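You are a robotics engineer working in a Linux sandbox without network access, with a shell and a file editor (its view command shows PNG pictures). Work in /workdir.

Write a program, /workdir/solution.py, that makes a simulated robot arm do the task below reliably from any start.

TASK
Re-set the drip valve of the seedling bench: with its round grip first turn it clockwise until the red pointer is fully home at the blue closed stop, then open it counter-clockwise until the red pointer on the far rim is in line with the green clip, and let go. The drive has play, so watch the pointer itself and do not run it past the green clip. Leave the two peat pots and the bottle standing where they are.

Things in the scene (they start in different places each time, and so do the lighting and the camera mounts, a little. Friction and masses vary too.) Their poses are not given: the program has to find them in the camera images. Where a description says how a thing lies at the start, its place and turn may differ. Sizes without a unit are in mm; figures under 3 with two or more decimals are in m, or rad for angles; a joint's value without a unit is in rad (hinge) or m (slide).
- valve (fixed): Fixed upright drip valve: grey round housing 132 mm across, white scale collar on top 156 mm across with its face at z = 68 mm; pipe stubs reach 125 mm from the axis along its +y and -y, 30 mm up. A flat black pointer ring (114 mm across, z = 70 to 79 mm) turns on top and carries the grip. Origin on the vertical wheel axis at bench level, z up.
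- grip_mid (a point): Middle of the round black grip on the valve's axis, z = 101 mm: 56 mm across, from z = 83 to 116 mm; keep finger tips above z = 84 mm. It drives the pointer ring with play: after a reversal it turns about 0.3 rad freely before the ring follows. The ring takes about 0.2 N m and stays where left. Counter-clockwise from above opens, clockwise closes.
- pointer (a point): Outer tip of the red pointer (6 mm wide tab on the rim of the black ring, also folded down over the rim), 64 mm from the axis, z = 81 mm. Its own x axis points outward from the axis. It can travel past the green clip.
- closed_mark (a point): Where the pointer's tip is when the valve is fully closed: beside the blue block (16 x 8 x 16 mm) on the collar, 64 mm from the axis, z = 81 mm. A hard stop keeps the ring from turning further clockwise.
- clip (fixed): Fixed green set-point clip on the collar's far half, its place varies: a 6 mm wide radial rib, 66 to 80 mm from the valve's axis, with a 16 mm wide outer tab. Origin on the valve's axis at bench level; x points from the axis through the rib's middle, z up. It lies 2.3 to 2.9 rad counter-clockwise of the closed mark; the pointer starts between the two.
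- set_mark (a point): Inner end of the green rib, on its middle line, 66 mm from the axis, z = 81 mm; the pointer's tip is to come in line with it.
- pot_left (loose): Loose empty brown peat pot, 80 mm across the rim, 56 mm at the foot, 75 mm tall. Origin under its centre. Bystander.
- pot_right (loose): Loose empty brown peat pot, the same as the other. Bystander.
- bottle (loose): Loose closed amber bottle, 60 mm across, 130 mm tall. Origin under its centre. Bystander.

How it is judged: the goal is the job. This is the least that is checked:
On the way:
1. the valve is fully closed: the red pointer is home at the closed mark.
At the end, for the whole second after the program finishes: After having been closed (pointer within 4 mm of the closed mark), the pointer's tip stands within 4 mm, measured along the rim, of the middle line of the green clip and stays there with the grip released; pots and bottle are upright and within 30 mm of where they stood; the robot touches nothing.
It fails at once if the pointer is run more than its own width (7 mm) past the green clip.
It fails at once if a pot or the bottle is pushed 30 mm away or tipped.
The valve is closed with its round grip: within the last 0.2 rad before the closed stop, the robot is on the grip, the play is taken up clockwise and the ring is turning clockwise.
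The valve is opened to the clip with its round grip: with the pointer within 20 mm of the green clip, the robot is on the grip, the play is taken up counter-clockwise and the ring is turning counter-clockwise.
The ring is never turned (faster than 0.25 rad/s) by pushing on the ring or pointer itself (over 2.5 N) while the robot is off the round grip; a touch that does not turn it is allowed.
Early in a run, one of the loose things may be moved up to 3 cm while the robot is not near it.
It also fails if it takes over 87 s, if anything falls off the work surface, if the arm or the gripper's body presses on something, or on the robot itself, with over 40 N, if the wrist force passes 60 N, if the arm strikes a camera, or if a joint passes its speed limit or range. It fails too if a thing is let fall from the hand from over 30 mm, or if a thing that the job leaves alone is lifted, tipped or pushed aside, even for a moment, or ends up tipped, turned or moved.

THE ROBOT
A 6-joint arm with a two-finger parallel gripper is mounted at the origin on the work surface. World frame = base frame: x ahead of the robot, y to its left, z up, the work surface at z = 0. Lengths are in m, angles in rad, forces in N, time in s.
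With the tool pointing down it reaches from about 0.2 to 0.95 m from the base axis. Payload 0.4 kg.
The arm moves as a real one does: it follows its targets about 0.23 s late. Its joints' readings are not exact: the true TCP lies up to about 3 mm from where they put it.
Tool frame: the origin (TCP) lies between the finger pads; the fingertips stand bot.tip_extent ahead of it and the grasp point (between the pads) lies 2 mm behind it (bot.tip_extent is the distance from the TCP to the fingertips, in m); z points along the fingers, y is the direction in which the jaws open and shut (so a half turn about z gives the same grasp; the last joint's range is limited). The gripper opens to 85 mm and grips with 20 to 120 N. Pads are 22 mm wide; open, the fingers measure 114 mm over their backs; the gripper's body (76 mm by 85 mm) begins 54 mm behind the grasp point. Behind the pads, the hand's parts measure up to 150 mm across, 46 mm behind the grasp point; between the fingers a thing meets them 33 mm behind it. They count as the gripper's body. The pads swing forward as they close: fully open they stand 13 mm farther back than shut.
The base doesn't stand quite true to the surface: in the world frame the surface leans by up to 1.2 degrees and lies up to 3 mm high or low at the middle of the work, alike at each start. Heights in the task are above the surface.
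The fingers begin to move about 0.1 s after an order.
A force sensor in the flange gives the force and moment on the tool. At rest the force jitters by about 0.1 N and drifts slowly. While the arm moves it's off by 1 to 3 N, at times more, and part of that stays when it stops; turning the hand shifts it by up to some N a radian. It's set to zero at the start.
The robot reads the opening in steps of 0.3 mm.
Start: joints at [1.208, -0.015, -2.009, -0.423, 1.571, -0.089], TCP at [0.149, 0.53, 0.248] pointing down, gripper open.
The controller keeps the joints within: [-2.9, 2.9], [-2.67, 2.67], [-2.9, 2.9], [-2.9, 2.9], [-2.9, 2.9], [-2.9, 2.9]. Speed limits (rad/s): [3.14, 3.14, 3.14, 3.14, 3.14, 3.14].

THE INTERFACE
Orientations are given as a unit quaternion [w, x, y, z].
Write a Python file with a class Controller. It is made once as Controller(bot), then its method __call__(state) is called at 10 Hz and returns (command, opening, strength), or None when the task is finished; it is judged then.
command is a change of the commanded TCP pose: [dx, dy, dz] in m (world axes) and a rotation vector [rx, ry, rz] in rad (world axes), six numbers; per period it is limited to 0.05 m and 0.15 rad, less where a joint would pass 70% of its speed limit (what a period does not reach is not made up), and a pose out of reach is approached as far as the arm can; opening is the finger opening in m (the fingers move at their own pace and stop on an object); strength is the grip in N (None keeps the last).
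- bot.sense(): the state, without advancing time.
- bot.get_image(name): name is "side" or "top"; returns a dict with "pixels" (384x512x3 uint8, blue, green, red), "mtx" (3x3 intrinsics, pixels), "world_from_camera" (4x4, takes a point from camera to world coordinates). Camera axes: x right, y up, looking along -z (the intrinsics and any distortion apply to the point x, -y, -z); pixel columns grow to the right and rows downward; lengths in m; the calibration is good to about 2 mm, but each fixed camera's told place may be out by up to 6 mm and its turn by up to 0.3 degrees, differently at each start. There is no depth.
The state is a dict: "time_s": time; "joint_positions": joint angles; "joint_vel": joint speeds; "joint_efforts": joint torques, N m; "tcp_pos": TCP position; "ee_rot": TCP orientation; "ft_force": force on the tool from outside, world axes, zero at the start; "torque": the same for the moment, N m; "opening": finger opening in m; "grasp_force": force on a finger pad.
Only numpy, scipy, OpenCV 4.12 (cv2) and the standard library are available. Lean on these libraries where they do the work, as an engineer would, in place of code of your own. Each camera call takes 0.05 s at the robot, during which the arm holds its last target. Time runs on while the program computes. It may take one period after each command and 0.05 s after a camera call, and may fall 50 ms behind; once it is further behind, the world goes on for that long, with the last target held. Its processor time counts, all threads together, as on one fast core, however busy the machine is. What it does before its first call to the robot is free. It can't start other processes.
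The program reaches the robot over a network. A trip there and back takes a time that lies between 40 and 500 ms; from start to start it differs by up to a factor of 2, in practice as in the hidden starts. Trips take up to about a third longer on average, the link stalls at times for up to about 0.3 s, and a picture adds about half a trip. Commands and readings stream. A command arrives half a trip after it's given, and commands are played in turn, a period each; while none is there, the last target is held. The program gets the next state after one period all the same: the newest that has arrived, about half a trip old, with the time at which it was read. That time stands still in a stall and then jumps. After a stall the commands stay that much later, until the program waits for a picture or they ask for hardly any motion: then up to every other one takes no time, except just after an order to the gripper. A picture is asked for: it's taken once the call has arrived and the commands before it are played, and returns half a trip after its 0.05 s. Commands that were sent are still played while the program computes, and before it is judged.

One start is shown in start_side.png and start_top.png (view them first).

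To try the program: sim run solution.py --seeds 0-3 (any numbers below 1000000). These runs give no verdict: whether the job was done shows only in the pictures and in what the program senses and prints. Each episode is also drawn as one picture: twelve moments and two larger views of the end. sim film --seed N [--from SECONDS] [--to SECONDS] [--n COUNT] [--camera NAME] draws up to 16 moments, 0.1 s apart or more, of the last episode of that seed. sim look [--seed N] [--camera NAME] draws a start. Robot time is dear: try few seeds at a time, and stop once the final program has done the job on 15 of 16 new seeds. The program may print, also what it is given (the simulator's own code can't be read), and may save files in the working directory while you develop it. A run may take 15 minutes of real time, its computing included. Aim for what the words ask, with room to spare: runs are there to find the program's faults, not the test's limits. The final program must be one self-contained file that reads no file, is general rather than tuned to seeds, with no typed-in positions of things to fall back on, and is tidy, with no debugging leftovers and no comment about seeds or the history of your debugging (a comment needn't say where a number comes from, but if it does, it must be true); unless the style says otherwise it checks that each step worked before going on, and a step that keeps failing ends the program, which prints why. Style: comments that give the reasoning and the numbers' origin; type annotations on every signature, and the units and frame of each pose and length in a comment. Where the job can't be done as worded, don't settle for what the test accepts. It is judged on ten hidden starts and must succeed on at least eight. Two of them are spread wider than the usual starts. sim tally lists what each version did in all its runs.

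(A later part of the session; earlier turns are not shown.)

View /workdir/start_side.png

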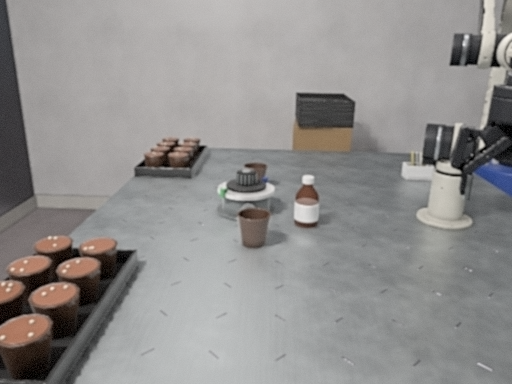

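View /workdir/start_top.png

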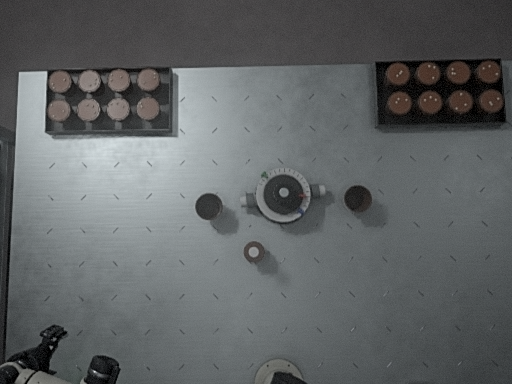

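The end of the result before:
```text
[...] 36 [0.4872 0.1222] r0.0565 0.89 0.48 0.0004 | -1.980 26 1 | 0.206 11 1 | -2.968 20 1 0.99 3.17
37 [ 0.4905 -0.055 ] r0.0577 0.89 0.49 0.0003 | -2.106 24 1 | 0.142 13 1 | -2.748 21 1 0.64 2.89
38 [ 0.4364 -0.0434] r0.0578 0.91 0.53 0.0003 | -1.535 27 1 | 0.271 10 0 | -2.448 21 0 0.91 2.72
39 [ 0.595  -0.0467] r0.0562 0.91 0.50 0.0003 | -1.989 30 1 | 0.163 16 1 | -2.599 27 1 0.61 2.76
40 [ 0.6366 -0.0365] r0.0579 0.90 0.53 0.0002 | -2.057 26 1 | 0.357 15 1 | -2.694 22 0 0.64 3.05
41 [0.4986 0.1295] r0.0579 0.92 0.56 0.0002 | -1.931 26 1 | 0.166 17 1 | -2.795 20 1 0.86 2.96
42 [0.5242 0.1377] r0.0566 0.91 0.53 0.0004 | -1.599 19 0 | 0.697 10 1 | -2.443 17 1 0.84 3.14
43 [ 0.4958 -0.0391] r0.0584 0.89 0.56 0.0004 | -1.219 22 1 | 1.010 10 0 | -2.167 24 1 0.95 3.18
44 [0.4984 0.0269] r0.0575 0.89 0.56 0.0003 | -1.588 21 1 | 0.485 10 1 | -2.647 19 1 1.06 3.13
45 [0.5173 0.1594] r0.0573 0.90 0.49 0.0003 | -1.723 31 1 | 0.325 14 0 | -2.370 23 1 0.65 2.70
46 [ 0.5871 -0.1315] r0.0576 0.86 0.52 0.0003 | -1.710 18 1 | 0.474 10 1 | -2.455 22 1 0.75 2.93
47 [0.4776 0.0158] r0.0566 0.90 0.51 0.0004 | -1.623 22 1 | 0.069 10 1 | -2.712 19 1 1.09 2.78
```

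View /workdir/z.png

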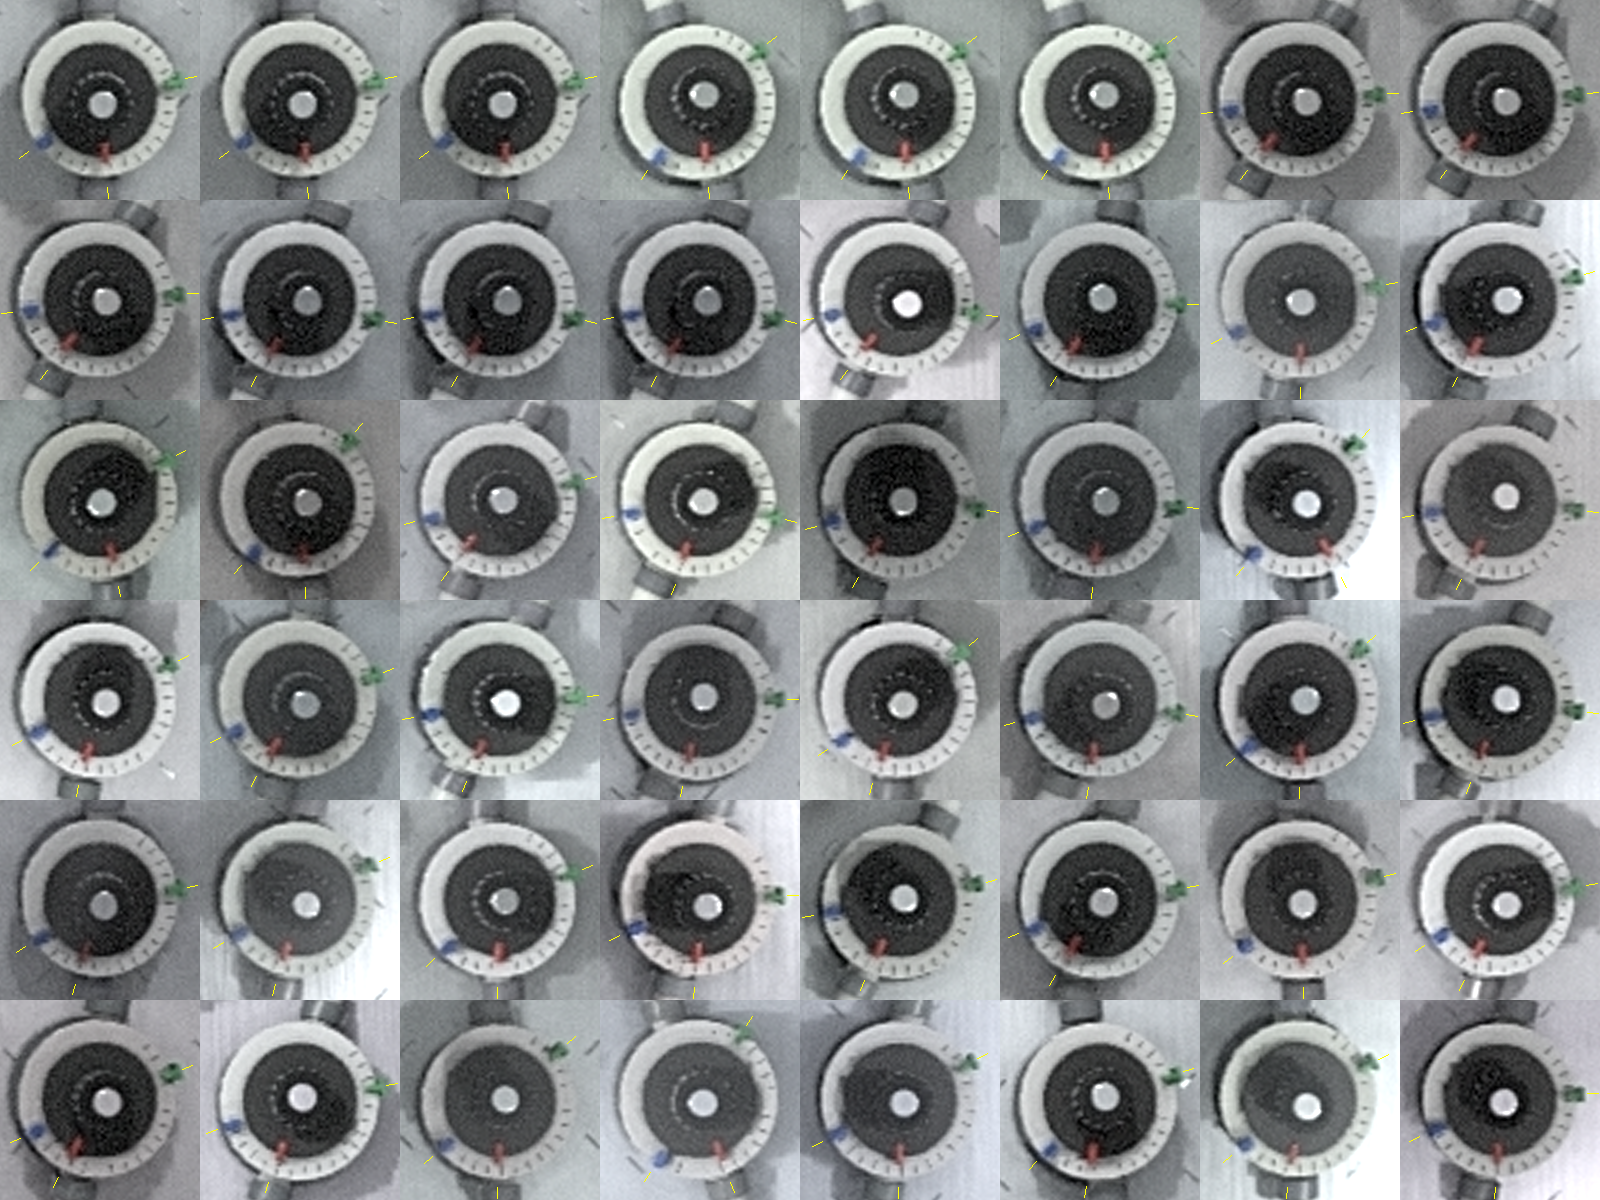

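```bash
cd /workdir; cat dev/vis.py > exp.py; cat >> exp.py <<'E'
import pickle
from scipy.spatial.transform import Rotation as Rot
class Controller:
    def __init__(s,bot):
        s.bot=bot; s.g=s.run(); s.op=0.085; s.f=20; s.log=[]; s.pics=[]; s.tag=''
    def __call__(s,st):
        s.st=st
        c=next(s.g,None)
        if c is None:
            pickle.dump((s.log,s.pics),open('dev/exp.pkl','wb')); return None
        s.log.append((s.tag,dict(st),s.pos.copy(),s.yaw,s.op))
        return c,s.op,s.f
    def step(s,dp,dy):
        s.pos=s.pos+dp; s.yaw+=dy
        return np.r_[dp,0,0,dy]
    def wait(s,n):
        for _ in range(n): yield np.zeros(6)
    def move(s,p,y,v=0.3,w=1.0):
        dp=np.array(p)-s.pos; dy=y-s.yaw
        n=int(np.ceil(max(np.linalg.norm(dp)/v,abs(dy)/w,0.1)*15))
        for k in np.diff((1-np.cos(np.linspace(0,np.pi,n+1)))/2): yield s.step(dp*k,dy*k)
    def pic(s): s.pics.append((s.tag,s.bot.get_image('top'),s.bot.get_image('side')))
    def run(s):
        s.pos=s.st['tcp_pos'].copy(); q=s.st['ee_rot']; s.yaw=2*np.arctan2(q[2],q[1])
        v=View([s.bot.get_image('top') for _ in range(2)]); c=find_axis(v)[0]
        R=find_mark(v,c,2,0.047,0.062)[0];G=find_mark(v,c,1,0.067,0.084)[0];B=find_mark(v,c,0,0.062,0.076)[0]
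        print(c,R,G,B)
        s.tag='go'; s.op=0
        yield from s.move([*c,0.19],np.pi/2); yield from s.move([*c,0.15],np.pi/2); yield from s.wait(8)
        s.tag='touch'; f0=s.st['ft_force'][2]
        while s.st['ft_force'][2]-f0<3 and s.pos[2]>0.12: yield s.step(np.array([0,0,-0.0004]),0)
        yield from s.wait(5)
        yield from s.move([*c,0.16],np.pi/2); s.op=0.085; yield from s.wait(10)
        s.tag='down'; yield from s.move([*c,0.108],np.pi/2,0.08); yield from s.wait(8)
        for y in (np.pi/2,0):
            s.tag='turn'; yield from s.move(s.pos,y); yield from s.wait(6)
            s.tag='close'
            while s.op>0.046: s.op-=0.002; yield np.zeros(6)
            yield from s.wait(10)
            s.tag='centre'
            for _ in range(30):
                f=s.st['ft_force'][:2]; u=np.array([np.sin(y),-np.cos(y)])
                yield s.step(np.r_[u*np.clip((f@u)*2e-5,-0.0005,0.0005),0],0)
            if y: s.op=0.085; yield from s.wait(8)
        s.f=40; s.op=0.03; yield from s.wait(5); s.pic()
        s.tag='cw'; t0=s.st['torque'][2]
        while s.st['torque'][2]-t0<0.5 and s.yaw>-1.7: yield s.step(np.zeros(3),-0.025)
        yield from s.wait(8); s.pic()
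        s.tag='ccw'; y0=s.yaw
        while s.yaw<y0+0.7: yield s.step(np.zeros(3),0.03)
        yield from s.move(s.pos,y0+(G-B)%(2*np.pi)-0.2,w=1); yield from s.wait(8); s.pic()
        s.tag='rel'; s.op=0.085; yield from s.wait(8)
        yield from s.move([*s.pos[:2],0.19],s.yaw); yield from s.wait(4); s.pic()
        for _ in range(2):
            yield from s.move(s.pos-[0.07,0,0],s.yaw); yield from s.wait(5); s.pic()
        print(find_mark(View([s.pics[-1][1]]),c,2,0.047,0.062))
E
sim run exp.py --seeds 0
cat > dev/show.py <<'E'
import pickle,numpy as np,cv2
np.set_printoptions(precision=1,suppress=True,linewidth=200)
L,P=pickle.load(open('dev/exp.pkl','rb'))
for i,(t,s,p,y,o) in enumerate(L):
    q=s['ee_rot']
    if i%2==0 and (t!='go' or i%6==0): print(t,'%.2f'%s['time_s'],p*1e3,s['tcp_pos']*1e3,'%.3f %.3f'%(y,(2*np.arctan2(q[2],q[1])+np.pi)%(2*np.pi)-np.pi),'%.0f %.1f %.0f'%(o*1e3,s['opening']*1e3,s['grasp_force']),s['ft_force'],'%.3f'%s['torque'][2])
cv2.imwrite('z.png',cv2.vconcat([cv2.hconcat([cv2.resize(im,None,fx=2.5,fy=2.5,interpolation=cv2.INTER_CUBIC) for p in P[k:k+2] for im in (p[1]['pixels'][130:290,240:400],p[2]['pixels'][80:240,180:340])]) for k in (0,2,4)]))
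E
python3 dev/show.py
```

View /workdir/z.png

```text
seed 0: ran (50.17 s)
  peaks (forces smoothed over 0.04 s; joint_speed as a share of its limit): {'wrist_N': 42.22, 'joint_speed': 0.32}
  printed:
    [ 0.61071524 -0.0179768 ] -2.2177337712758143 0.07094586002313363 -3.0043277617098276
    (np.float64(-0.3370296485481239), np.float32(20.440039), np.float32(0.376348))
seed 0 drawn, picture: /workdir/pics/film_5_0.png
1 run
go 0.00 [149.4 527.7 247.5] [148.5 528.7 247.6] 1.298 1.297 0 85.5 0 [0. 0. 0.] 0.001
go 1.23 [190.3 479.3 242.4] [151.7 526.4 250.1] 1.322 1.302 0 45.2 0 [0.1 0.2 0. ] 0.014
go 1.82 [281.9 370.9 231. ] [200.3 469.5 242.4] 1.376 1.328 0 0.0 0 [-0.6  0.7 -0.7] 0.003
go 2.42 [399.7 231.6 216.3] [296.2 357.5 230.6] 1.446 1.384 0 0.0 0 [-1.1  0.6 -0.6] 0.009
go 3.02 [512.2  98.6 202.3] [411.3 217.4 214.6] 1.512 1.449 0 0.0 0 [-1.9 -1.1  0.5] 0.003
go 3.62 [589.1   7.6 192.7] [520.4  86.1 201.5] 1.558 1.515 0 0.0 0 [-2.2 -0.2 -1.1] 0.010
go 4.22 [610.7 -18.  170. ] [592.2   2.8 193.1] 1.571 1.558 0 0.0 0 [-1.4 -0.5  0.1] 0.002
go 4.83 [610.7 -18.  150. ] [612.1 -16.9 162.6] 1.571 1.571 0 0.0 0 [-2.   0.3 -1. ] 0.010
touch 5.22 [610.7 -18.  149.6] [611.3 -17.2 151.5] 1.571 1.571 0 0.0 0 [-2.4 -0.   0.3] 0.010
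touch 5.42 [610.7 -18.  148.8] [611.1 -17.2 151. ] 1.571 1.571 0 0.0 0 [-2.4  0.   0.1] 0.014
touch 5.62 [610.7 -18.  148. ] [611.  -17.2 150.7] 1.571 1.571 0 0.0 0 [-2.4  0.3  0.2] -0.004
touch 5.83 [610.7 -18.  147.2] [611.  -17.2 150. ] 1.571 1.571 0 0.0 0 [-2.2  0.1 -0. ] 0.007
touch 6.02 [610.7 -18.  146.4] [611.  -17.2 149.3] 1.571 1.571 0 0.0 0 [-2.2  0.4  0. ] 0.001
touch 6.22 [610.7 -18.  145.6] [610.9 -17.2 148.4] 1.571 1.571 0 0.0 0 [-2.1  0.1 -0.3] 0.001
touch 6.42 [610.7 -18.  144.8] [611.  -17.2 147.7] 1.571 1.571 0 0.0 0 [-2.1  0.4 -0.2] 0.001
touch 6.62 [610.7 -18.  144. ] [610.9 -17.2 146.8] 1.571 1.571 0 0.0 0 [-2.4  0.4  0.2] 0.014
touch 6.83 [610.7 -18.  143.2] [611.  -17.2 146. ] 1.571 1.571 0 0.0 0 [-2.2  0.6 -0. ] -0.006
touch 7.03 [610.7 -18.  142.4] [610.9 -17.2 145.2] 1.571 1.571 0 0.0 0 [-2.3  0.5 -0.3] -0.007
touch 7.22 [610.7 -18.  141.6] [611.  -17.2 144.4] 1.571 1.571 0 0.0 0 [-2.3  0.7  0. ] 0.008
touch 7.42 [610.7 -18.  140.8] [611.  -17.2 143.7] 1.571 1.571 0 0.0 0 [-2.4  0.3 -0.2] -0.003
touch 7.62 [610.7 -18.  140. ] [611.  -17.2 142.9] 1.571 1.571 0 0.0 0 [-1.8  0.5 -0.1] 0.003
touch 7.83 [610.7 -18.  139.2] [611.  -17.2 142.1] 1.571 1.571 0 0.0 0 [-1.7  0.6 -0.3] -0.005
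touch 8.03 [610.7 -18.  138.4] [610.9 -17.2 141.2] 1.571 1.571 0 0.0 0 [-1.8  0.4 -0. ] -0.006
touch 8.22 [610.7 -18.  137.6] [611.  -17.2 140.5] 1.571 1.571 0 0.0 0 [-2.   0.5  0.3] -0.006
touch 8.43 [610.7 -18.  136.8] [610.9 -17.2 139.6] 1.571 1.571 0 0.0 0 [-2.2  0.2  0.3] 0.002
touch 8.62 [610.7 -18.  136. ] [611.  -17.2 138.9] 1.571 1.571 0 0.0 0 [-2.6  0.1  0.9] 0.006
touch 8.82 [610.7 -18.  135.6] [611.2 -17.2 138.8] 1.571 1.568 0 -0.0 2 [-5.1  0.8  4.1] -0.009
touch 9.03 [610.7 -18.  135.6] [611.6 -17.2 138.7] 1.571 1.568 0 -0.0 4 [-7.3  0.7  7.4] -0.008
touch 9.22 [610.7 -18.  135.6] [611.7 -17.3 138.6] 1.571 1.569 0 -0.0 5 [-10.    0.7   9.9] 0.009
touch 9.42 [610.7 -18.  160. ] [611.9 -17.3 138.6] 1.571 1.569 0 0.0 5 [-9.3  0.9  9.8] -0.005
touch 9.62 [610.7 -18.  160. ] [611.9 -17.3 138.7] 1.571 1.568 85 0.0 5 [-9.4  1.  10.2] 0.002
touch 9.82 [610.7 -18.  160. ] [608.4 -16.9 142.2] 1.571 1.570 85 0.0 0 [-2.   0.3 -0.9] 0.008
touch 10.03 [610.7 -18.  160. ] [610.4 -17.2 155.9] 1.571 1.570 85 25.8 0 [-2.7  0.7 -1. ] 0.013
touch 10.22 [610.7 -18.  160. ] [610.7 -17.2 159.4] 1.571 1.571 85 55.5 0 [-2.2  0.4 -0.3] 0.002
touch 10.43 [610.7 -18.  160. ] [610.8 -17.2 160.3] 1.571 1.571 85 83.4 0 [-1.8  0.2 -0.2] 0.009
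down 10.62 [610.7 -18.  155. ] [610.9 -17.2 160.6] 1.571 1.571 85 84.9 0 [-2.1  0.4 -0.2] 0.025
down 10.82 [610.7 -18.  142. ] [610.9 -17.2 160.6] 1.571 1.571 85 84.9 0 [-2.1  0.3 -0.2] -0.007
down 11.03 [610.7 -18.  126. ] [611.5 -17.2 161. ] 1.571 1.571 85 84.9 0 [-2.1  0.2  0.2] 0.003
down 11.22 [610.7 -18.  113. ] [612.7 -17.4 154.4] 1.571 1.571 85 84.9 0 [-2.9  0.5 -0.8] 0.002
down 11.43 [610.7 -18.  108. ] [611.5 -17.3 137.8] 1.571 1.571 85 84.9 0 [-1.9 -0.4 -0.9] 0.008
down 11.62 [610.7 -18.  108. ] [611.1 -17.2 122.5] 1.571 1.571 85 84.9 0 [-2.6  0.1  0.4] -0.004
down 11.82 [610.7 -18.  108. ] [610.9 -17.2 112.9] 1.571 1.571 85 84.9 0 [-2.1  0.1 -0.3] -0.001
down 12.02 [610.7 -18.  108. ] [611.  -17.2 109.7] 1.571 1.571 85 84.9 0 [-1.8 -0.  -0.4] -0.006
down 12.22 [610.7 -18.  108. ] [611.  -17.2 109. ] 1.571 1.571 85 84.9 0 [-2.1  0.5 -0.2] 0.003
turn 12.42 [610.7 -18.  108. ] [611.  -17.2 108.8] 1.571 1.571 85 84.9 0 [-2.3  0.4 -0.3] -0.007
turn 12.62 [610.7 -18.  108. ] [611.  -17.2 108.7] 1.571 1.571 85 84.9 0 [-2.   0.4 -0. ] 0.007
turn 12.82 [610.7 -18.  108. ] [611.  -17.2 108.7] 1.571 1.571 85 84.9 0 [-2.   0.4 -0.2] -0.003
turn 13.02 [610.7 -18.  108. ] [611.  -17.2 108.7] 1.571 1.571 85 84.9 0 [-1.8  0.5  0. ] 0.011
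close 13.22 [610.7 -18.  108. ] [611.  -17.2 108.7] 1.571 1.571 81 84.9 0 [-2.1  0.2  0. ] 0.009
close 13.42 [610.7 -18.  108. ] [611.  -17.2 108.7] 1.571 1.571 77 84.9 0 [-2.1  0.4 -0. ] 0.006
close 13.62 [610.7 -18.  108. ] [611.  -17.2 108.7] 1.571 1.571 73 81.0 0 [-2.1  0.2 -0. ] 0.002
close 13.82 [610.7 -18.  108. ] [611.  -17.2 108.7] 1.571 1.571 69 77.1 0 [-1.8  0.1 -0. ] -0.005
close 14.03 [610.7 -18.  108. ] [611.  -17.2 108.7] 1.571 1.571 65 73.1 0 [-2.1  0.4 -0. ] -0.003
close 14.22 [610.7 -18.  108. ] [611.  -17.2 108.7] 1.571 1.571 61 68.9 0 [-2.2  0.6  0.1] 0.001
close 14.43 [610.7 -18.  108. ] [610.8 -17.4 108.6] 1.571 1.569 57 65.0 2 [-7.  -0.2  4.3] 0.007
close 14.62 [610.7 -18.  108. ] [609.6 -17.9 109.1] 1.571 1.574 53 61.3 14 [-29.4   0.1  24.8] -0.014
close 14.82 [610.7 -18.  108. ] [609.1 -17.9 109.3] 1.571 1.574 49 60.5 15 [-32.4   0.6  27. ] -0.018
close 15.02 [610.7 -18.  108. ] [609.1 -17.9 109.3] 1.571 1.574 45 60.2 15 [-32.5   0.5  27. ] -0.020
close 15.22 [610.7 -18.  108. ] [609.1 -17.9 109.3] 1.571 1.574 45 60.2 15 [-32.3   0.6  26.9] -0.012
close 15.43 [610.7 -18.  108. ] [609.1 -17.9 109.3] 1.571 1.574 45 60.2 15 [-32.2   0.5  27.1] -0.017
close 15.62 [610.7 -18.  108. ] [609.1 -17.9 109.3] 1.571 1.574 45 60.2 15 [-32.2   0.7  26.9] -0.029
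close 15.82 [610.7 -18.  108. ] [609.1 -17.9 109.3] 1.571 1.574 45 60.2 15 [-32.4   0.5  27.1] -0.008
close 16.02 [610.7 -18.  108. ] [609.1 -17.9 109.3] 1.571 1.574 45 60.2 15 [-32.3   0.6  27. ] -0.032
centre 16.23 [609.7 -18.  108. ] [609.1 -17.9 109.3] 1.571 1.574 45 60.2 15 [-32.3   0.6  26.9] -0.028
centre 16.40 [608.7 -18.  108. ] [609.1 -17.9 109.3] 1.571 1.574 45 60.2 15 [-32.5   0.5  26.9] -0.022
centre 16.62 [607.7 -18.  108. ] [608.7 -17.9 109.4] 1.571 1.574 45 59.4 15 [-32.2   0.8  27.4] -0.010
centre 16.82 [606.7 -18.  108. ] [608.1 -17.9 109.7] 1.571 1.574 45 58.4 15 [-31.9   0.9  28. ] -0.018
centre 17.02 [605.7 -18.  108. ] [607.4 -17.9 110. ] 1.571 1.574 45 56.8 15 [-31.9   0.5  29. ] -0.028
centre 17.23 [604.7 -18.  108. ] [606.5 -17.8 110.3] 1.571 1.574 45 55.2 15 [-31.8   0.6  29.8] -0.015
centre 17.43 [603.7 -18.  108. ] [606.3 -17.8 110.5] 1.571 1.574 45 55.0 16 [-24.6   0.3  24.3] -0.020
centre 17.62 [602.9 -18.  108. ] [606.1 -17.9 110.6] 1.571 1.574 45 55.0 17 [-19.1  -0.   19.9] -0.008
centre 17.82 [602.3 -18.  108. ] [606.  -17.9 110.7] 1.571 1.574 45 55.0 18 [-13.4   0.1  16.1] -0.020
centre 18.02 [602. -18. 108.] [605.8 -17.9 110.7] 1.571 1.574 45 55.0 19 [-7.  -0.  12.4] -0.010
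centre 18.23 [601.8 -18.  108. ] [605.7 -17.8 110.8] 1.571 1.574 45 55.0 19 [-2.6 -0.4  9.1] -0.009
centre 18.42 [601.8 -18.  108. ] [605.6 -17.9 110.9] 1.571 1.574 45 55.0 20 [ 0.4 -0.5  7. ] 0.000
centre 18.62 [601.9 -18.  108. ] [605.6 -17.8 110.9] 1.571 1.574 45 55.0 20 [ 2.3 -0.5  5.7] 0.005
centre 18.82 [602. -18. 108.] [605.5 -17.9 110.9] 1.571 1.574 45 55.0 20 [ 2.9 -0.4  5.6] 0.012
centre 19.02 [602.1 -18.  108. ] [605.6 -17.9 110.9] 1.571 1.574 45 55.0 20 [ 3.1 -0.6  5.4] 0.021
centre 19.23 [602.1 -18.  108. ] [605.6 -17.8 110.9] 1.571 1.574 85 55.0 20 [ 3.1 -0.6  5.7] -0.004
centre 19.43 [602.1 -18.  108. ] [605.5 -17.8 110.9] 1.571 1.574 85 55.0 20 [ 3.  -0.4  5.6] -0.009
centre 19.62 [602.1 -18.  108. ] [602.5 -17.5 107.9] 1.571 1.572 85 72.6 0 [-1.9  0.5  0.1] 0.009
centre 19.82 [602.1 -18.  108. ] [602.1 -17.4 107.5] 1.571 1.572 85 84.9 0 [-2.   0.5  0.3] 0.003
turn 20.02 [602.1 -18.  108. ] [602.  -17.4 107.6] 1.544 1.571 85 84.9 0 [-2.   0.5  0.4] -0.000
turn 20.23 [602.1 -18.  108. ] [602.1 -17.4 108.2] 1.466 1.571 85 84.9 0 [-2.1  0.7  0.1] -0.006
turn 20.43 [602.1 -18.  108. ] [602.1 -17.4 108.4] 1.341 1.565 85 84.9 0 [-1.7  0.1 -0.3] 0.005
turn 20.62 [602.1 -18.  108. ] [602.1 -17.3 108.5] 1.178 1.528 85 84.9 0 [-1.4  0.4 -0.6] 0.005
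turn 20.82 [602.1 -18.  108. ] [602.1 -17.3 108.5] 0.989 1.445 85 84.9 0 [-1.5 -0.1  0.2] -0.006
turn 21.02 [602.1 -18.  108. ] [602.1 -17.3 108.5] 0.785 1.318 85 84.9 0 [-0.5  0.5 -0.1] 0.004
turn 21.23 [602.1 -18.  108. ] [602.1 -17.3 108.5] 0.582 1.156 85 84.9 0 [ 1.6 -0.3  0.4] -0.015
turn 21.43 [602.1 -18.  108. ] [602.1 -17.3 108.5] 0.393 0.968 85 84.9 0 [ 2.7  0.3 -0.6] -0.006
turn 21.62 [602.1 -18.  108. ] [602.1 -17.3 108.5] 0.230 0.777 85 84.9 0 [ 3.1 -1.2 -0.2] -0.017
turn 21.82 [602.1 -18.  108. ] [602.1 -17.3 108.5] 0.105 0.569 85 84.9 0 [ 4.9 -2.6 -0.2] -0.031
turn 22.02 [602.1 -18.  108. ] [602.1 -17.3 108.5] 0.027 0.391 85 84.9 0 [ 5.2 -3.4 -0.4] -0.042
turn 22.22 [602.1 -18.  108. ] [602.1 -17.3 108.5] -0.000 0.233 85 84.9 0 [ 5.5 -4.5 -0.2] -0.060
turn 22.43 [602.1 -18.  108. ] [602.1 -17.3 108.5] -0.000 0.107 85 84.9 0 [ 6.1 -5.2 -0. ] -0.071
turn 22.62 [602.1 -18.  108. ] [602.1 -17.3 108.5] -0.000 0.034 85 84.9 0 [ 5.6 -6.4 -0.4] -0.046
turn 22.82 [602.1 -18.  108. ] [602.1 -17.3 108.5] -0.000 0.007 85 84.9 0 [ 6.1 -5.5 -0.4] -0.065
close 23.02 [602.1 -18.  108. ] [602.1 -17.3 108.5] -0.000 0.001 81 84.9 0 [ 5.9 -6.2  0. ] -0.069
close 23.23 [602.1 -18.  108. ] [602.1 -17.3 108.4] -0.000 -0.000 77 84.9 0 [ 5.8 -6.1 -0. ] -0.080
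close 23.43 [602.1 -18.  108. ] [602.1 -17.3 108.5] -0.000 -0.000 73 81.3 0 [ 6.1 -6.3 -0. ] -0.077
close 23.62 [602.1 -18.  108. ] [602.1 -17.3 108.4] -0.000 -0.000 69 77.6 0 [ 5.8 -6.4 -0.3] -0.076
close 23.82 [602.1 -18.  108. ] [602.1 -17.2 108.5] -0.000 -0.000 65 73.4 0 [ 5.8 -6.6 -0.3] -0.062
close 24.02 [602.1 -18.  108. ] [602.1 -17.3 108.5] -0.000 -0.000 61 69.2 0 [ 5.8 -6.4 -0.3] -0.070
close 24.22 [602.1 -18.  108. ] [602.1 -17.2 108.4] -0.000 -0.000 57 65.5 0 [ 6.1 -6.5 -0.2] -0.087
close 24.43 [602.1 -18.  108. ] [602.1 -17.2 108.4] -0.000 -0.000 53 61.3 0 [ 6.  -6.8 -0.1] -0.073
close 24.62 [602.1 -18.  108. ] [602.1 -17.2 108.4] -0.000 -0.000 49 57.3 0 [ 6.1 -6.7 -0.1] -0.069
close 24.82 [602.1 -18.  108. ] [602.2 -16.7 108.7] -0.000 -0.000 45 55.0 21 [ 4.7 -5.9  1.2] -0.063
close 25.02 [602.1 -18.  108. ] [602.2 -16.7 108.7] -0.000 -0.000 45 55.0 21 [ 4.6 -6.   1. ] -0.058
close 25.23 [602.1 -18.  108. ] [602.2 -16.7 108.7] -0.000 -0.000 45 55.0 21 [ 4.6 -6.   1. ] -0.078
close 25.43 [602.1 -18.  108. ] [602.2 -16.7 108.7] -0.000 0.000 45 55.0 21 [ 4.5 -6.   0.8] -0.077
close 25.62 [602.1 -18.  108. ] [602.2 -16.7 108.7] -0.000 0.000 45 55.0 21 [ 4.5 -6.2  1.1] -0.064
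close 25.82 [602.1 -18.  108. ] [602.2 -16.7 108.7] -0.000 0.000 45 55.0 21 [ 4.4 -6.1  0.9] -0.056
centre 26.02 [602.1 -18.2 108. ] [602.2 -16.7 108.7] -0.000 0.000 45 55.0 21 [ 4.4 -5.9  1.1] -0.064
centre 26.23 [602.1 -18.5 108. ] [602.2 -16.7 108.7] -0.000 -0.000 45 55.0 21 [ 4.6 -5.9  1.2] -0.058
centre 26.43 [602.1 -18.7 108. ] [602.2 -16.7 108.7] -0.000 -0.000 45 55.0 21 [ 4.5 -6.2  0.9] -0.065
centre 26.62 [602.1 -18.9 108. ] [602.2 -16.7 108.7] -0.000 -0.000 45 55.0 21 [ 4.7 -6.3  1.1] -0.059
centre 26.82 [602.1 -19.2 108. ] [602.2 -16.7 108.7] -0.000 0.000 45 55.0 21 [ 4.2 -6.2  0.9] -0.091
centre 26.92 [602.1 -19.4 108. ] [602.2 -16.7 108.7] -0.000 0.001 45 55.0 21 [ 4.3 -6.1  0.6] -0.066
centre 27.23 [602.1 -19.7 108. ] [602.2 -16.7 108.7] -0.000 0.002 45 55.0 21 [ 4.1 -5.8 -0. ] -0.072
centre 27.43 [602.1 -19.9 108. ] [602.2 -16.7 108.7] -0.000 0.002 45 55.0 21 [ 4.1 -3.8  0.1] -0.058
centre 27.62 [602.1 -19.9 108. ] [602.3 -16.8 108.8] -0.000 0.003 45 55.0 21 [ 3.6 -1.8  0.5] -0.064
centre 27.82 [602.1 -20.  108. ] [602.2 -16.9 108.7] -0.000 0.007 45 55.0 21 [ 3.2 -1.   0.4] -0.069
centre 28.02 [602.1 -20.  108. ] [602.3 -16.9 108.7] -0.000 0.007 45 55.0 21 [ 3.2 -0.6  0.3] -0.067
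centre 28.23 [602.1 -20.  108. ] [602.2 -16.9 108.7] -0.000 0.007 45 55.0 21 [ 3.3 -0.7  0.4] -0.059
centre 28.42 [602.1 -20.1 108. ] [602.2 -16.9 108.7] -0.000 0.008 45 55.0 21 [ 3.1 -0.4  0.7] -0.058
centre 28.62 [602.1 -20.1 108. ] [602.2 -16.9 108.7] -0.000 0.008 45 55.0 21 [ 3.3 -0.4  0.3] -0.063
centre 28.82 [602.1 -20.1 108. ] [602.2 -16.9 108.7] -0.000 0.008 45 55.0 21 [ 3.  -0.5  0.4] -0.056
centre 29.02 [602.1 -20.1 108. ] [602.2 -16.9 108.7] -0.000 0.008 30 55.0 21 [ 3.2 -0.3  0.5] -0.053
centre 29.23 [602.1 -20.1 108. ] [602.3 -16.9 108.8] -0.000 0.008 30 54.4 42 [ 0.5 -0.7  2.9] -0.058
cw 29.42 [602.1 -20.1 108. ] [602.3 -16.9 108.8] -0.025 0.008 30 54.4 42 [ 0.9 -0.4  3.3] -0.060
cw 30.35 [602.1 -20.1 108. ] [602.3 -16.9 108.8] -0.075 0.008 30 54.4 42 [ 0.8 -0.3  2.9] -0.055
cw 30.55 [602.1 -20.1 108. ] [602.3 -16.9 108.8] -0.125 0.007 30 54.4 42 [ 0.8 -0.7  3. ] -0.036
cw 30.75 [602.1 -20.1 108. ] [602.3 -16.8 108.8] -0.175 -0.020 30 54.4 42 [0.3 0.5 3.8] -0.037
cw 30.94 [602.1 -20.1 108. ] [602.3 -16.7 108.8] -0.225 -0.062 30 54.4 42 [0.5 0.1 4.1] -0.039
cw 31.15 [602.1 -20.1 108. ] [602.3 -16.5 108.8] -0.275 -0.113 30 54.4 42 [1.5 0.7 3.7] -0.041
cw 31.34 [602.1 -20.1 108. ] [602.4 -16.4 108.8] -0.325 -0.161 30 54.4 42 [1.4 0.8 3.4] -0.051
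cw 31.55 [602.1 -20.1 108. ] [602.4 -16.2 108.9] -0.375 -0.212 30 54.4 42 [2.  1.  3.1] 0.153
cw 31.75 [602.1 -20.1 108. ] [602.4 -16.1 108.8] -0.425 -0.262 30 54.4 42 [2.3 1.7 2.4] 0.140
cw 31.95 [602.1 -20.1 108. ] [602.4 -15.9 108.9] -0.475 -0.311 30 54.4 42 [3.1 1.6 1.5] 0.152
cw 32.14 [602.1 -20.1 108. ] [602.5 -15.7 108.9] -0.525 -0.359 30 54.4 42 [3.8 1.3 1. ] 0.125
cw 32.35 [602.1 -20.1 108. ] [602.6 -15.6 108.9] -0.575 -0.411 30 54.4 42 [ 4.6  1.5 -0.6] 0.153
cw 32.55 [602.1 -20.1 108. ] [602.6 -15.4 108.9] -0.625 -0.461 30 54.4 42 [ 6.3  0.7 -1.8] 0.132
cw 32.75 [602.1 -20.1 108. ] [602.7 -15.3 109. ] -0.675 -0.511 30 54.4 43 [ 7.7  0.9 -2.1] 0.129
cw 32.95 [602.1 -20.1 108. ] [602.7 -15.1 109. ] -0.725 -0.561 30 54.4 43 [ 8.9  0.4 -4.6] 0.131
cw 33.15 [602.1 -20.1 108. ] [602.8 -14.9 109. ] -0.775 -0.610 30 54.4 43 [11.   0.7 -6.3] 0.142
cw 33.35 [602.1 -20.1 108. ] [602.9 -14.8 109.1] -0.825 -0.660 30 54.4 44 [13.   0.1 -7.9] 0.139
cw 33.55 [602.1 -20.1 108. ] [603.  -14.7 109.1] -0.875 -0.710 30 54.4 44 [13.   0.  -9.3] 0.137
cw 33.75 [602.1 -20.1 108. ] [603.1 -14.5 109.1] -0.925 -0.760 30 54.2 44 [ 14.1  -0.2 -10.1] 0.138
cw 33.95 [602.1 -20.1 108. ] [603.2 -14.4 109.1] -0.975 -0.810 30 54.2 44 [ 14.5  -0.7 -10.1] 0.120
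cw 34.14 [602.1 -20.1 108. ] [603.4 -14.3 109.2] -1.025 -0.858 30 54.2 44 [ 15.5  -0.6 -11. ] 0.141
cw 34.35 [602.1 -20.1 108. ] [603.3 -13.9 109.2] -1.025 -0.899 30 54.2 44 [ 9.6 -1.6 -6.4] 1.710
cw 34.55 [602.1 -20.1 108. ] [603.4 -13.4 109.2] -1.025 -0.950 30 54.2 45 [ 6.3 -2.8 -3.2] 1.444
cw 34.74 [602.1 -20.1 108. ] [603.2 -12.9 109.2] -1.025 -0.986 30 54.2 46 [-1.   0.8  3.8] 1.506
cw 34.95 [602.1 -20.1 108. ] [603.7 -13.7 109.5] -1.025 -1.008 30 54.2 46 [14.1 -4.2 -9. ] 0.082
ccw 35.96 [602.1 -20.1 108. ] [603.7 -13.8 109.5] -0.965 -1.011 30 54.2 46 [13.8 -3.4 -9.2] 0.193
ccw 36.16 [602.1 -20.1 108. ] [603.7 -13.8 109.5] -0.905 -1.011 30 54.2 46 [13.7 -3.5 -9. ] 0.198
ccw 36.36 [602.1 -20.1 108. ] [603.6 -13.8 109.4] -0.845 -0.983 30 54.2 46 [11.2 -3.5 -8. ] -0.098
ccw 36.55 [602.1 -20.1 108. ] [603.6 -13.9 109.4] -0.785 -0.933 30 54.2 46 [ 9.1 -3.3 -5.2] -0.100
ccw 36.76 [602.1 -20.1 108. ] [603.4 -14.1 109.3] -0.725 -0.872 30 54.2 46 [ 4.6 -3.  -2.9] -0.107
ccw 36.96 [602.1 -20.1 108. ] [603.4 -14.2 109.3] -0.665 -0.813 30 54.2 46 [ 2.2 -2.2 -0.3] -0.124
ccw 37.15 [602.1 -20.1 108. ] [603.2 -14.4 109.2] -0.605 -0.756 30 54.2 46 [-0.5 -2.4  2.2] -0.116
ccw 37.35 [602.1 -20.1 108. ] [603.2 -14.6 109.2] -0.545 -0.702 30 54.2 47 [-2.2 -2.1  3.7] -0.318
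ccw 37.55 [602.1 -20.1 108. ] [603.1 -14.7 109.2] -0.485 -0.644 30 54.2 47 [-4.1 -1.8  5.2] -0.315
ccw 37.75 [602.1 -20.1 108. ] [603.  -14.9 109.1] -0.425 -0.585 30 54.2 47 [-5.9 -1.6  7.7] -0.329
ccw 37.96 [602.1 -20.1 108. ] [602.9 -15.1 109.1] -0.365 -0.522 30 54.2 47 [-6.6 -0.9  7.3] -0.309
ccw 38.16 [602.1 -20.1 108. ] [602.8 -15.3 109.1] -0.305 -0.463 30 54.2 47 [-7.7 -1.2  7.8] -0.321
ccw 38.36 [602.1 -20.1 108. ] [602.7 -15.5 109.1] -0.286 -0.403 30 54.2 47 [-8.1 -0.6  8.7] -0.323
ccw 38.56 [602.1 -20.1 108. ] [602.6 -15.7 109.1] -0.228 -0.344 30 54.2 47 [-9.  -0.3  8.5] -0.285
ccw 38.76 [602.1 -20.1 108. ] [602.6 -15.9 109.1] -0.134 -0.304 30 54.2 47 [-8.8 -0.4  8.8] -0.289
ccw 38.96 [602.1 -20.1 108. ] [602.6 -16.  109.1] -0.007 -0.261 30 54.2 47 [-9.2  0.7  9. ] -0.297
ccw 39.16 [602.1 -20.1 108. ] [602.5 -16.3 109.1] 0.148 -0.191 30 54.2 47 [-10.2   0.5   9. ] -0.291
ccw 39.36 [602.1 -20.1 108. ] [602.5 -16.7 109.1] 0.325 -0.087 30 54.2 47 [-10.6   1.2   9.2] -0.284
ccw 39.55 [602.1 -20.1 108. ] [602.5 -17.1 109.1] 0.519 0.041 30 54.2 47 [-10.2   0.8   8.4] -0.286
ccw 39.75 [602.1 -20.1 108. ] [602.5 -17.7 109.1] 0.721 0.201 30 54.2 47 [-8.5  0.5  7.6] -0.288
ccw 39.95 [602.1 -20.1 108. ] [602.6 -18.4 109.2] 0.926 0.381 30 54.2 47 [-4.3  1.3  4.3] -0.275
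ccw 40.16 [602.1 -20.1 108. ] [602.7 -19.  109.3] 1.125 0.583 30 54.2 46 [ 2.7  1.2 -0.4] -0.277
ccw 40.35 [602.1 -20.1 108. ] [603.  -19.6 109.4] 1.311 0.776 30 54.2 46 [ 9.9  1.1 -6.8] -0.271
ccw 40.56 [602.1 -20.1 108. ] [603.4 -20.1 109.5] 1.478 0.986 30 54.2 46 [ 15.3   1.2 -11.5] -0.294
ccw 40.75 [602.1 -20.1 108. ] [603.9 -20.4 109.6] 1.620 1.171 30 54.2 45 [ 17.8   1.  -14.7] -0.302
ccw 40.95 [602.1 -20.1 108. ] [604.4 -20.6 109.6] 1.730 1.351 30 54.2 45 [ 20.6   0.6 -17.8] -0.310
ccw 41.16 [602.1 -20.1 108. ] [604.9 -20.7 109.7] 1.807 1.515 30 54.2 46 [ 23.9   0.4 -20.5] -0.315
ccw 41.36 [602.1 -20.1 108. ] [605.3 -20.7 109.8] 1.845 1.646 30 54.2 46 [ 25.4   0.9 -23. ] -0.319
ccw 41.55 [602.1 -20.1 108. ] [605.6 -20.7 109.8] 1.850 1.742 30 54.2 47 [ 26.5   1.3 -23.7] -0.323
ccw 41.76 [602.1 -20.1 108. ] [605.8 -20.7 109.8] 1.850 1.809 30 54.2 47 [ 27.9   1.4 -24.9] -0.319
ccw 41.96 [602.1 -20.1 108. ] [605.9 -20.7 109.8] 1.850 1.838 30 54.2 47 [ 28.3   0.7 -25. ] -0.324
ccw 42.16 [602.1 -20.1 108. ] [605.9 -20.7 109.8] 1.850 1.845 30 54.2 47 [ 28.4   0.9 -25.7] -0.310
rel 42.36 [602.1 -20.1 108. ] [605.9 -20.7 109.8] 1.850 1.846 85 54.2 47 [ 28.4   0.6 -25.7] -0.291
rel 43.29 [602.1 -20.1 108. ] [605.9 -20.7 109.8] 1.850 1.846 85 54.2 47 [ 28.4   0.8 -25.5] -0.304
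rel 43.49 [602.1 -20.1 108. ] [605.1 -22.4 110. ] 1.850 1.847 85 66.0 0 [-4.   0.3 -0.2] -0.001
rel 43.68 [602.1 -20.1 108. ] [604.  -22.5 109.9] 1.850 1.846 85 84.9 0 [-4.5  0.1  0.2] -0.004
rel 43.88 [602.1 -20.1 115.8] [602.8 -21.8 109.1] 1.850 1.847 85 84.9 0 [-3.8 -0.6 -0.2] -0.003
rel 44.08 [602.1 -20.1 161.7] [602.5 -20.  108.8] 1.850 1.850 85 84.9 0 [-4.1 -0.9 -0.1] 0.008
rel 44.29 [602.1 -20.1 190. ] [601.5 -19.3 110.4] 1.850 1.850 85 84.9 0 [-4.  -0.1 -0.8] 0.018
rel 44.48 [602.1 -20.1 190. ] [600.3 -19.1 131.5] 1.850 1.850 85 84.9 0 [-3.9  0.4 -1. ] 0.007
rel 44.69 [602.1 -20.1 190. ] [601.8 -19.2 170.3] 1.850 1.851 85 84.9 0 [-4.2 -0.2 -0. ] -0.017
rel 45.62 [567.1 -20.1 190. ] [602.3 -19.2 190.6] 1.850 1.850 85 84.9 0 [-4.3 -0.6 -0.5] -0.000
rel 45.83 [532.1 -20.1 190. ] [602.3 -19.2 190.9] 1.850 1.851 85 84.9 0 [-4.2 -0.4 -0.9] 0.004
rel 46.02 [532.1 -20.1 190. ] [588.2 -19.  192.7] 1.850 1.851 85 84.9 0 [-3.1 -0.5 -0.3] -0.005
rel 46.23 [532.1 -20.1 190. ] [553.6 -19.  192.9] 1.850 1.851 85 84.9 0 [-4.6 -0.3  0.6] 0.002
rel 46.42 [521.9 -20.1 190. ] [537.4 -19.  192.1] 1.850 1.851 85 84.9 0 [-4.4  0.4 -1.1] 0.009
rel 47.35 [472.4 -20.1 190. ] [532.4 -19.4 190.7] 1.850 1.850 85 84.9 0 [-3.7 -0.3  0. ] -0.012
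rel 47.55 [462.1 -20.1 190. ] [528.4 -19.4 190.8] 1.850 1.850 85 84.9 0 [-3.   0.1 -0.7] 0.004
rel 47.75 [462.1 -20.1 190. ] [499.7 -19.5 191.9] 1.850 1.850 85 84.9 0 [-4.   0.7 -0.7] 0.012
rel 47.95 [462.1 -20.1 190. ] [472.3 -19.4 191.8] 1.850 1.850 85 84.9 0 [-3.9  0.3 -0. ] -0.000
```

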